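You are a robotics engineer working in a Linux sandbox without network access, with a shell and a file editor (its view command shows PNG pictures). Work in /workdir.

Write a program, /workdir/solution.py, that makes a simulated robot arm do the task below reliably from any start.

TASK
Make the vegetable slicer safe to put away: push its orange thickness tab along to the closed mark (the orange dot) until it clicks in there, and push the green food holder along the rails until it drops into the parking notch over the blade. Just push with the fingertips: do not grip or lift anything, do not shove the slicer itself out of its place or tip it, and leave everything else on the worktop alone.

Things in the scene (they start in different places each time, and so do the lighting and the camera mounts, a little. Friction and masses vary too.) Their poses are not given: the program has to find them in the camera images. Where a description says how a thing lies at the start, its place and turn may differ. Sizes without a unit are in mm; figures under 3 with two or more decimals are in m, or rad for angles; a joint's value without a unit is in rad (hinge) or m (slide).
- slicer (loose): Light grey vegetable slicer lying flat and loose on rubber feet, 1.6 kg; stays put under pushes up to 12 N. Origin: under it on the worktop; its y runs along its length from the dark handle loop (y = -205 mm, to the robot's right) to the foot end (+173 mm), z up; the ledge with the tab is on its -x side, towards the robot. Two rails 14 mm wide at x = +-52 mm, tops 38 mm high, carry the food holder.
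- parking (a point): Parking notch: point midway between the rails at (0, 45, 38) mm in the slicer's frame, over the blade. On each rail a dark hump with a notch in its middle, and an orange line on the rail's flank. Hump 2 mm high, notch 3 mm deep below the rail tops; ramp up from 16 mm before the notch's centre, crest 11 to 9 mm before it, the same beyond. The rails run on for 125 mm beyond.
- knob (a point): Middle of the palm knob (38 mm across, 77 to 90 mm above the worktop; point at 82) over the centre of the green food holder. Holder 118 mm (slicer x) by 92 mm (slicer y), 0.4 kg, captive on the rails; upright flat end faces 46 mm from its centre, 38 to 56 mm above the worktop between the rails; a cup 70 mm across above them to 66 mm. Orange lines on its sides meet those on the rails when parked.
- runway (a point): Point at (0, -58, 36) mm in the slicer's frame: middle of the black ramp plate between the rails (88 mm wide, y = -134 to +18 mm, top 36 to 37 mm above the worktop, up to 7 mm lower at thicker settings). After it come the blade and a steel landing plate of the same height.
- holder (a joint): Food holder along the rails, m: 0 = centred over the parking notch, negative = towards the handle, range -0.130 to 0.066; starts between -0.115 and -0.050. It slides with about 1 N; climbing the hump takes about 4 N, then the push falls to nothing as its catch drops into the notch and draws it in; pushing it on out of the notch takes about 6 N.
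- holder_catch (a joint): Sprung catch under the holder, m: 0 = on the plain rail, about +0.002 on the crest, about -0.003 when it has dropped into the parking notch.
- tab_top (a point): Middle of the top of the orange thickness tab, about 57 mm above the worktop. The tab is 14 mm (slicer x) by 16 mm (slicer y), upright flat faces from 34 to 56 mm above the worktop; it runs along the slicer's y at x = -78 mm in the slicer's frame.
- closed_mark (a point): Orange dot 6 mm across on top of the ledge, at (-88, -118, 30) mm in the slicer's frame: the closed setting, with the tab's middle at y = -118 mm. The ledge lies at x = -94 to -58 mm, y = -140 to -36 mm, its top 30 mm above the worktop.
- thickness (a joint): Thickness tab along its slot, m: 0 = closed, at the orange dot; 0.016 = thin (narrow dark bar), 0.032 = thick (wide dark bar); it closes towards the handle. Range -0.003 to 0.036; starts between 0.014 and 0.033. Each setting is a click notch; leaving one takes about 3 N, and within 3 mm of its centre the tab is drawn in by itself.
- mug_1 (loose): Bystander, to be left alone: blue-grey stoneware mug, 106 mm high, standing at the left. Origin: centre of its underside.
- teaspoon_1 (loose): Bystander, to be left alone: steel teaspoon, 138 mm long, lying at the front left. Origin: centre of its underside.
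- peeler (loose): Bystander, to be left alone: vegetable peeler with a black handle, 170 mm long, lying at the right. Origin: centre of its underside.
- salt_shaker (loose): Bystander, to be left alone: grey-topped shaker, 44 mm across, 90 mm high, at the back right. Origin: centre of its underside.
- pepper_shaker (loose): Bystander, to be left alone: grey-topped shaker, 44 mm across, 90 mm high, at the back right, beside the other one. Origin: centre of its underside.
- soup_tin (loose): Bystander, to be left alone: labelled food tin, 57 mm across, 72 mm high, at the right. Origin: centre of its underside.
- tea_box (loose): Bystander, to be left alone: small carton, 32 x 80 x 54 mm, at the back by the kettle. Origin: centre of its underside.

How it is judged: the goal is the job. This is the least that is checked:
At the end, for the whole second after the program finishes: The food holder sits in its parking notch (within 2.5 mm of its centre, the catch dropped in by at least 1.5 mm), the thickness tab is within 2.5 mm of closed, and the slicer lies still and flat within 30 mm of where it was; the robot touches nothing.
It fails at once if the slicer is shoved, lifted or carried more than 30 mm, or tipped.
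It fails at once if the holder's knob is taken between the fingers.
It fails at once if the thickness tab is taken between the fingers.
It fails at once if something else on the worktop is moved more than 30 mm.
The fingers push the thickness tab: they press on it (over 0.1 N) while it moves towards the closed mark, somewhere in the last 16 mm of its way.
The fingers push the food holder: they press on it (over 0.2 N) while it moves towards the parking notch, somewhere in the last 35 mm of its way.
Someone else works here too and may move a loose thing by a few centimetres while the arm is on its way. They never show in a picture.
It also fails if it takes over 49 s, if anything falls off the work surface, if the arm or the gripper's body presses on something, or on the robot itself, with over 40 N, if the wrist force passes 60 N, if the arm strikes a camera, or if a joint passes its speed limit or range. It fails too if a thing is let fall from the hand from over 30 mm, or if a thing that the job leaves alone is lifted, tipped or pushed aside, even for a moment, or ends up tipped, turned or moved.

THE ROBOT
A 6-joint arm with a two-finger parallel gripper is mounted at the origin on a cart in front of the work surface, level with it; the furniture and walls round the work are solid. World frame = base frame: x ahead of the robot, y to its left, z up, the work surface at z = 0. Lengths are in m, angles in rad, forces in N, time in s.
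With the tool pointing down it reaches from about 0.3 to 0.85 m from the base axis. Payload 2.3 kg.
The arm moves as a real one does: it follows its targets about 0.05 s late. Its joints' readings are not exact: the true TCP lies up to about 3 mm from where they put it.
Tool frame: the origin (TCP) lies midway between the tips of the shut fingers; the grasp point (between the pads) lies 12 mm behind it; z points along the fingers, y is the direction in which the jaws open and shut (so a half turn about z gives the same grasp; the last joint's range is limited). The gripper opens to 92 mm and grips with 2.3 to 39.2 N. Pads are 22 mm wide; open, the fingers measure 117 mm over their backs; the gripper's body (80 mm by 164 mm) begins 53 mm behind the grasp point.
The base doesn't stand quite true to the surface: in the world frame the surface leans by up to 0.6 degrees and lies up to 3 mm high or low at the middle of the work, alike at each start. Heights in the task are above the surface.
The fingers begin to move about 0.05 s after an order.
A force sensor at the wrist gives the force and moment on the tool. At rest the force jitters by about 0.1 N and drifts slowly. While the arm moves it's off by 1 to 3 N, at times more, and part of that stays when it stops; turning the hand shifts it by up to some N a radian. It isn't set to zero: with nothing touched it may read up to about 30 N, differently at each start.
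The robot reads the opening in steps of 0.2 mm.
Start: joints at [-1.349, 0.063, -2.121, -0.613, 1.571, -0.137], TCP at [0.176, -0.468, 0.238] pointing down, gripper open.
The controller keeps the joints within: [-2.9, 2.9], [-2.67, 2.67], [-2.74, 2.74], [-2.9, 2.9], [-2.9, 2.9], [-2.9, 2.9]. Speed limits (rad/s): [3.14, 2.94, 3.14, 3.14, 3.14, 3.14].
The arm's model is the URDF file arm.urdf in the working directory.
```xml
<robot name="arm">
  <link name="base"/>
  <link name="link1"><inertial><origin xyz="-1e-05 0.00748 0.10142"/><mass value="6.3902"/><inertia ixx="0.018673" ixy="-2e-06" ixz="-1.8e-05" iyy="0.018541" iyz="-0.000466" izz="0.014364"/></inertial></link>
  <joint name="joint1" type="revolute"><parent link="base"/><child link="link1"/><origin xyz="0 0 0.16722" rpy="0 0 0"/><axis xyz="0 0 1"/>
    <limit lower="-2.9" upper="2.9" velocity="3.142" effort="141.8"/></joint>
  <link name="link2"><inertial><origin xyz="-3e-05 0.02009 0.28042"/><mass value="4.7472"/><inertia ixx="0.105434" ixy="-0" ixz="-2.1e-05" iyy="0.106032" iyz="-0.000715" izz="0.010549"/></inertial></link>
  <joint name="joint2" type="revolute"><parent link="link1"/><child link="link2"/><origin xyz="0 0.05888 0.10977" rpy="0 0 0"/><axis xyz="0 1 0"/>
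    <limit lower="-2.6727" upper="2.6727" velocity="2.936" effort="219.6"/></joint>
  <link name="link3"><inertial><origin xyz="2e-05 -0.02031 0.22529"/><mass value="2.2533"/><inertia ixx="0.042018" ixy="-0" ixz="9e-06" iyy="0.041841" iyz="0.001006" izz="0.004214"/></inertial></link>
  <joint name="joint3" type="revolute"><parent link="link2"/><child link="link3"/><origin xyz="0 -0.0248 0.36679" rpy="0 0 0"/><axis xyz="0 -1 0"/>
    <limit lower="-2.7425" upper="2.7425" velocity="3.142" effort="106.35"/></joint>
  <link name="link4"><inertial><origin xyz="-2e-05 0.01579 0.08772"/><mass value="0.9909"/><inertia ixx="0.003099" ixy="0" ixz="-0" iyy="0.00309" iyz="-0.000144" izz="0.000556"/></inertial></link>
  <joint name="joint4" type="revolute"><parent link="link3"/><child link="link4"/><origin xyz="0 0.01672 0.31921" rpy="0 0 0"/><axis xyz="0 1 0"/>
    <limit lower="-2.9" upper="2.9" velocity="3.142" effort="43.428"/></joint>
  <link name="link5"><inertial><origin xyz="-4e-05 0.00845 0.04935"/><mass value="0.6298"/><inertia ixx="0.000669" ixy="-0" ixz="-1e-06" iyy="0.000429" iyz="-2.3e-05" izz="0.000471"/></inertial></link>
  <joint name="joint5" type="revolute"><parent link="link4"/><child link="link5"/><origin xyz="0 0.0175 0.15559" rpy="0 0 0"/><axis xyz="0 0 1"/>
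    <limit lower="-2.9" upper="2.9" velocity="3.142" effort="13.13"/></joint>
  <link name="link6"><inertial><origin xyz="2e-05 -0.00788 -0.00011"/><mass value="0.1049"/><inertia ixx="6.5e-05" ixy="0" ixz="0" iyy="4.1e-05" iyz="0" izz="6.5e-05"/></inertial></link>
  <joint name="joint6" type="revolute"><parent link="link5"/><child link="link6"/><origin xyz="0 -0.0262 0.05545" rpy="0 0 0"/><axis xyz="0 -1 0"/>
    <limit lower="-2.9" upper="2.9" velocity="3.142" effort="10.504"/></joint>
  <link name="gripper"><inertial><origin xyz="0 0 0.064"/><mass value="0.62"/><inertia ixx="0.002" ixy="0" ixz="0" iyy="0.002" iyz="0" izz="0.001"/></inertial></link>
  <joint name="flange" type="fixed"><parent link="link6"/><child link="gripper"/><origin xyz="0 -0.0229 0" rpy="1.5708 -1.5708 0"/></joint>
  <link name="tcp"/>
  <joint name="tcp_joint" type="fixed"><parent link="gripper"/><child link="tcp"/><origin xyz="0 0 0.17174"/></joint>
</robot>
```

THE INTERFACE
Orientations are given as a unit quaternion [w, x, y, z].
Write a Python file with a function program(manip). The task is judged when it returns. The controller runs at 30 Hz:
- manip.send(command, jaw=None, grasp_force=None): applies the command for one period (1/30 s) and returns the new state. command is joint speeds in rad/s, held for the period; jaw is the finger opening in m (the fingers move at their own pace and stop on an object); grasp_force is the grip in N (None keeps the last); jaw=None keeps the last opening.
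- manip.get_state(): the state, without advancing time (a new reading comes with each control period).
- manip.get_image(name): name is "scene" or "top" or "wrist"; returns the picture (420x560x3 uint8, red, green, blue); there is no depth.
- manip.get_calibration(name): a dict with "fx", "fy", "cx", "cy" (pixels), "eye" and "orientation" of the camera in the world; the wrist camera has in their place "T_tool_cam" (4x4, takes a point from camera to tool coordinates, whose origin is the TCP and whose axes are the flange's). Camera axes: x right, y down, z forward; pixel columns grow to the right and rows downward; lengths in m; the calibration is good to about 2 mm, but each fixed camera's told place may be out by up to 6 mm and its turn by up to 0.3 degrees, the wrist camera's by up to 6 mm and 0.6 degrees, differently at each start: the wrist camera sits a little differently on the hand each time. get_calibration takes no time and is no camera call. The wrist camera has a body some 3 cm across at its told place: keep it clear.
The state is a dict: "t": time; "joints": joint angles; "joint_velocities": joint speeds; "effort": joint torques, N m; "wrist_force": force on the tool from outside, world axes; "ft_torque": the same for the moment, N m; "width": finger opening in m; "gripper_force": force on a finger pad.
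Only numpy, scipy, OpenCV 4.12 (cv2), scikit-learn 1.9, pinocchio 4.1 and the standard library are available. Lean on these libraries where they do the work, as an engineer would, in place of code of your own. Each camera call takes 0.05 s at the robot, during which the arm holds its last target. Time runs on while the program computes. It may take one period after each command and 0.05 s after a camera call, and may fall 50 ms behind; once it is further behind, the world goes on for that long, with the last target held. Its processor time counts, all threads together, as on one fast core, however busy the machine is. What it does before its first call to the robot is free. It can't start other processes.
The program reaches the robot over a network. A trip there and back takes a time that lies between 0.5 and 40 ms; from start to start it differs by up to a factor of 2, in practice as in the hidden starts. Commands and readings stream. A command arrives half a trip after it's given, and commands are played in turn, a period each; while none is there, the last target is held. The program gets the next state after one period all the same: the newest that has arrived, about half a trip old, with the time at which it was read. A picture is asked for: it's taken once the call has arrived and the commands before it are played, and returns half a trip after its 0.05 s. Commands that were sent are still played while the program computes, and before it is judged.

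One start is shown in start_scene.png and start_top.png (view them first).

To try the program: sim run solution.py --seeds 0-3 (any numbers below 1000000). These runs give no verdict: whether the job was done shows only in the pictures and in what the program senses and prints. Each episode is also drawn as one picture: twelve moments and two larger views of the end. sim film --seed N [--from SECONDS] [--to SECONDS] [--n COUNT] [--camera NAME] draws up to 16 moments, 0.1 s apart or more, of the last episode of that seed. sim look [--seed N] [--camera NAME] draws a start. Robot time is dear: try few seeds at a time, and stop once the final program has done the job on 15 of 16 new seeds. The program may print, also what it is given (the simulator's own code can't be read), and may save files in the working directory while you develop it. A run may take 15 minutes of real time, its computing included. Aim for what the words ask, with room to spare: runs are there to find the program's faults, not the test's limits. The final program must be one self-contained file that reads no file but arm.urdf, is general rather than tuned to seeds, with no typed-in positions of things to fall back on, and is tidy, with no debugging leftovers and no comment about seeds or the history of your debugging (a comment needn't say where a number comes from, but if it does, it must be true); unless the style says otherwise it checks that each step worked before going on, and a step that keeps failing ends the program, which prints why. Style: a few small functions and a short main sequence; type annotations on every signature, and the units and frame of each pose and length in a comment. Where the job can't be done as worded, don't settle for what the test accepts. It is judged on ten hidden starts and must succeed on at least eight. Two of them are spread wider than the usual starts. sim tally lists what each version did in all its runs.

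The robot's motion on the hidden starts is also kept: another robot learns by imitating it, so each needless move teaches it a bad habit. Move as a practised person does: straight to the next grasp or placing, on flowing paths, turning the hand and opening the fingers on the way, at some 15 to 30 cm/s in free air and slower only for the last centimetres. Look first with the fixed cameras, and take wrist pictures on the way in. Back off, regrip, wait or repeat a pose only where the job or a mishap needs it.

View /workdir/start_scene.png

View /workdir/start_top.png

```bash
cd /workdir; ls -la; sim --help; sim run --help; sim look --help; sim film --help; nproc
```

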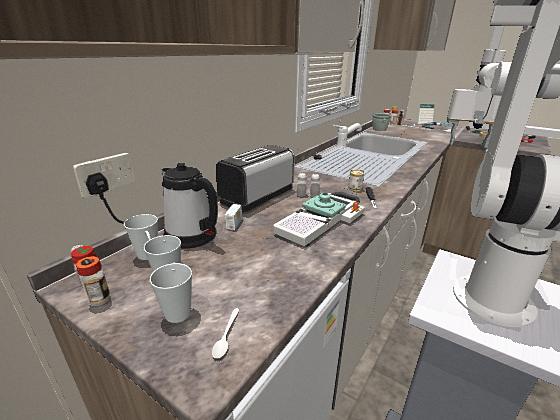

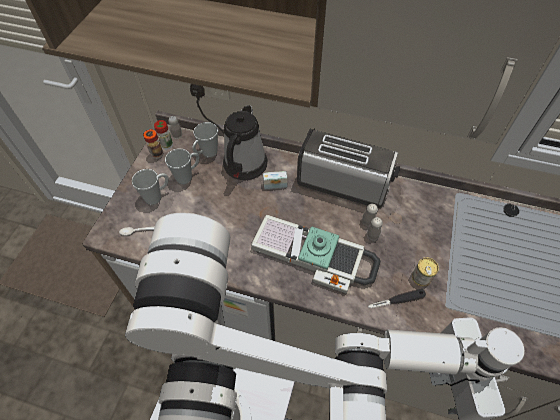

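```text
total 832
drwxr-xr-x  3 agent agent   4096 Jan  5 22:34 .
drwxr-xr-x 23 root  root    4096 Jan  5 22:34 ..
-rw-r--r--  1 agent agent   3055 Jan  1  1970 arm.urdf
drwxr-xr-x  2 agent agent   4096 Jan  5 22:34 pics
-rw-r--r--  1 agent agent 426984 Jan  1  1970 start_scene.png
-rw-r--r--  1 agent agent 403178 Jan  1  1970 start_top.png
usage: sim [-h] {run,look,film,tally} ...

positional arguments:
  {run,look,film,tally}

options:
  -h, --help            show this help message and exit
usage: sim run [-h] [--seeds SEEDS] [--film] program

positional arguments:
  program

options:
  -h, --help     show this help message and exit
  --seeds SEEDS
  --film
usage: sim look [-h] [--seed SEED] [--camera CAMERA]

options:
  -h, --help       show this help message and exit
  --seed SEED
  --camera CAMERA
usage: sim film [-h] [--seed SEED] [--from START] [--to STOP] [--n N]
                [--camera CAMERA]

options:
  -h, --help       show this help message and exit
  --seed SEED
  --from START
  --to STOP
  --n N
  --camera CAMERA
4
```

```bash
cd /workdir; cat arm.urdf | head -5; ls pics; sim tally; for s in 0 1 2 3 4 5 6 7; do sim look --seed $s --camera top; done; sim look --seed 0 --camera wrist; sim look --seed 0; ls pics; python3 -c "import cv2,pinocchio,scipy;print(cv2.__version__)"; python3 -c "import matplotlib"
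```

```text
<robot name="arm">
  <link name="base"/>
  <link name="link1"><inertial><origin xyz="-1e-05 0.00748 0.10142"/><mass value="6.3902"/><inertia ixx="0.018673" ixy="-2e-06" ixz="-1.8e-05" iyy="0.018541" iyz="-0.000466" izz="0.014364"/></inertial></link>
  <joint name="joint1" type="revolute"><parent link="base"/><child link="link1"/><origin xyz="0 0 0.16722" rpy="0 0 0"/><axis xyz="0 0 1"/>
    <limit lower="-2.9" upper="2.9" velocity="3.142" effort="141.8"/></joint>
no runs yet
picture: /workdir/pics/look_1.png
picture: /workdir/pics/look_2.png
picture: /workdir/pics/look_3.png
picture: /workdir/pics/look_4.png
picture: /workdir/pics/look_5.png
picture: /workdir/pics/look_6.png
picture: /workdir/pics/look_7.png
picture: /workdir/pics/look_8.png
picture: /workdir/pics/look_9.png
picture: /workdir/pics/look_10.png
look_1.png
look_10.png
look_2.png
look_3.png
look_4.png
look_5.png
look_6.png
look_7.png
look_8.png
look_9.png
4.12.0
Traceback (most recent call last):
  File "<string>", line 1, in <module>
    import matplotlib
ModuleNotFoundError: No module named 'matplotlib'
```

```bash
cd /workdir; python3 -c "
import cv2,numpy as np
ims=[cv2.imread(f'pics/look_{i}.png') for i in range(1,11)]
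print([i.shape for i in ims])
s=ims[0].shape[1]/560
c=[cv2.resize(i[int(130*s):int(350*s),int(170*s):int(470*s)],(600,440),interpolation=cv2.INTER_CUBIC) for i in ims[:8]]
c.append(np.zeros_like(c[0]))
cv2.imwrite('pics/m.png',np.vstack([np.hstack(c[k:k+3]) for k in (0,3,6)]))"
```

View /workdir/pics/m.png

View /workdir/pics/look_9.png

View /workdir/pics/look_10.png

```text
[(420, 560, 3), (420, 560, 3), (420, 560, 3), (420, 560, 3), (420, 560, 3), (420, 560, 3), (420, 560, 3), (420, 560, 3), (420, 560, 3), (420, 560, 3)]
```

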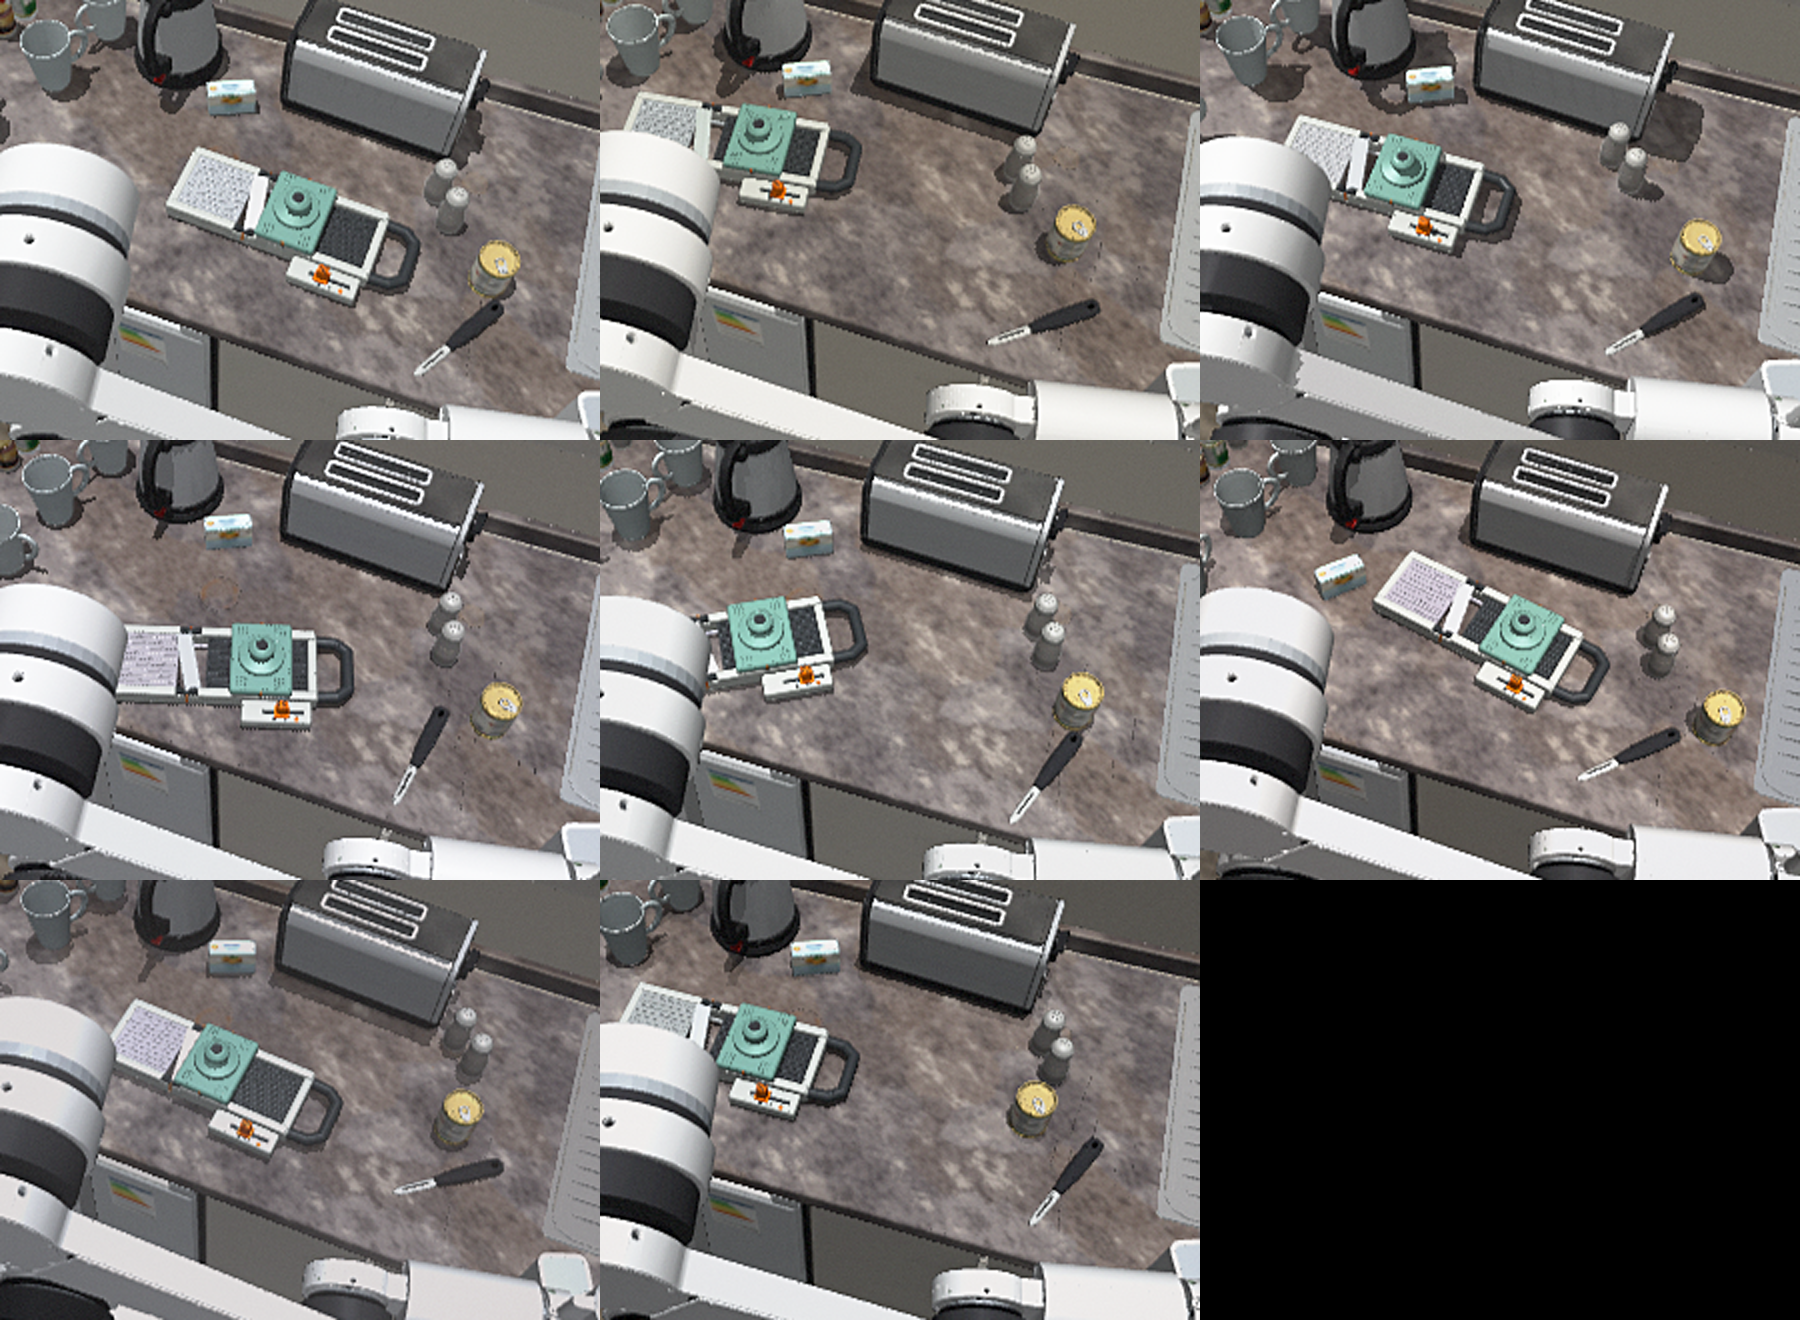

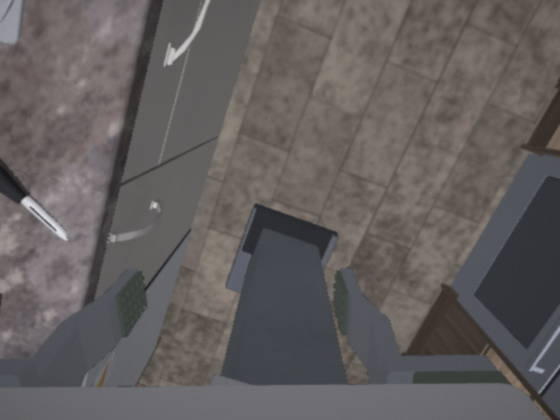

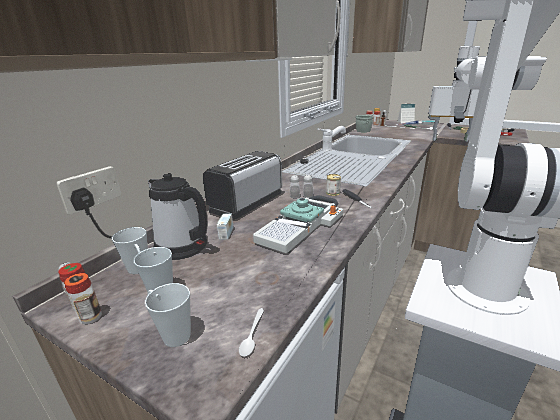

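```bash
cd /workdir; mkdir -p dev; cat > dev/p0.py <<'E'
import numpy as np, pickle, time
def program(manip):
    np.set_printoptions(precision=4,suppress=True)
    d={}
    for n in ("scene","top","wrist"):
        d[n]=(manip.get_calibration(n),manip.get_image(n)); print(n,d[n][0])
    print(manip.get_state())
    pickle.dump(d,open(f"/workdir/dev/p0.pkl","wb"))
E
sim run dev/p0.py --seeds 0; ls . dev
python3 -c "
import pinocchio as pin,numpy as np
m=pin.buildModelFromUrdf('arm.urdf');d=m.createData()
pin.framesForwardKinematics(m,d,np.array([-1.349, 0.063, -2.121, -0.613, 1.571, -0.137]));print(d.oMf[m.getFrameId('tcp')])"
```

```text
seed 0: ran (1.52 s)
  peaks (forces smoothed over 0.04 s; joint_speed as a share of its limit): {'wrist_N': 0.01, 'joint_speed': 0.0}
  printed:
    scene {'fx': 328.22107702679773, 'fy': 328.22107702679773, 'cx': 285.3689605706268, 'cy': 215.5590932230837, 'eye': array([0.0867, 0.766 , 0.52  ]), 'orientation': array([ 0.1439, -0.2174,  0.824 , -0.503 ])}
    top {'fx': 435.43628451135896, 'fy': 435.43628451135896, 'cx': 279.5890774326313, 'cy': 210.7921600704955, 'eye': array([-0.1055, -0.2077,  1.1779]), 'orientation': array([-0.2343,  0.7859, -0.5483,  0.1639])}
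    wrist {'fx': 342.4939884679929, 'fy': 342.4939884679929, 'cx': 284.8449350958965, 'cy': 211.60138630426246, 'T_tool_cam': array([[ 0.0002, -0.9523, -0.3053,  0.0837],
           [ 1.    ,  0.0003, -0.0002,  0.0249],
           [ 0.0003, -0.3053,  0.9523, -0.1511],
           [ 0.    ,  0.    ,  0.    ,  1.    ]])}
    {'t': 0.2083, 'joints': array([-1.349 ,  0.0639, -2.1215, -0.6126,  1.5708, -0.137 ]), 'joint_velocities': array([ 0.0003,  0.0006, -0.001 , -0.0007, -0.0013, -0.0002]), 'effort': array([  0.065 , -15.6457,  13.6866,  -3.6825,   0.01  ,   0.0024]), 'wrist_force': array([  7.4535,  14.581 , -24.3643]), 'ft_torque': array([ 0.4702, -0.0162,  0.1383]), 'gripper_force': 0.0, 'width': 0.091872}
1 run
.:
arm.urdf
dev
pics
start_scene.png
start_top.png

dev:
p0.pkl
p0.py
  R =
    0.351144    -0.936321  0.000157319
   -0.936321    -0.351144  0.000244778
 -0.00017395 -0.000233253           -1
  p =  0.175593 -0.467976  0.238467
```

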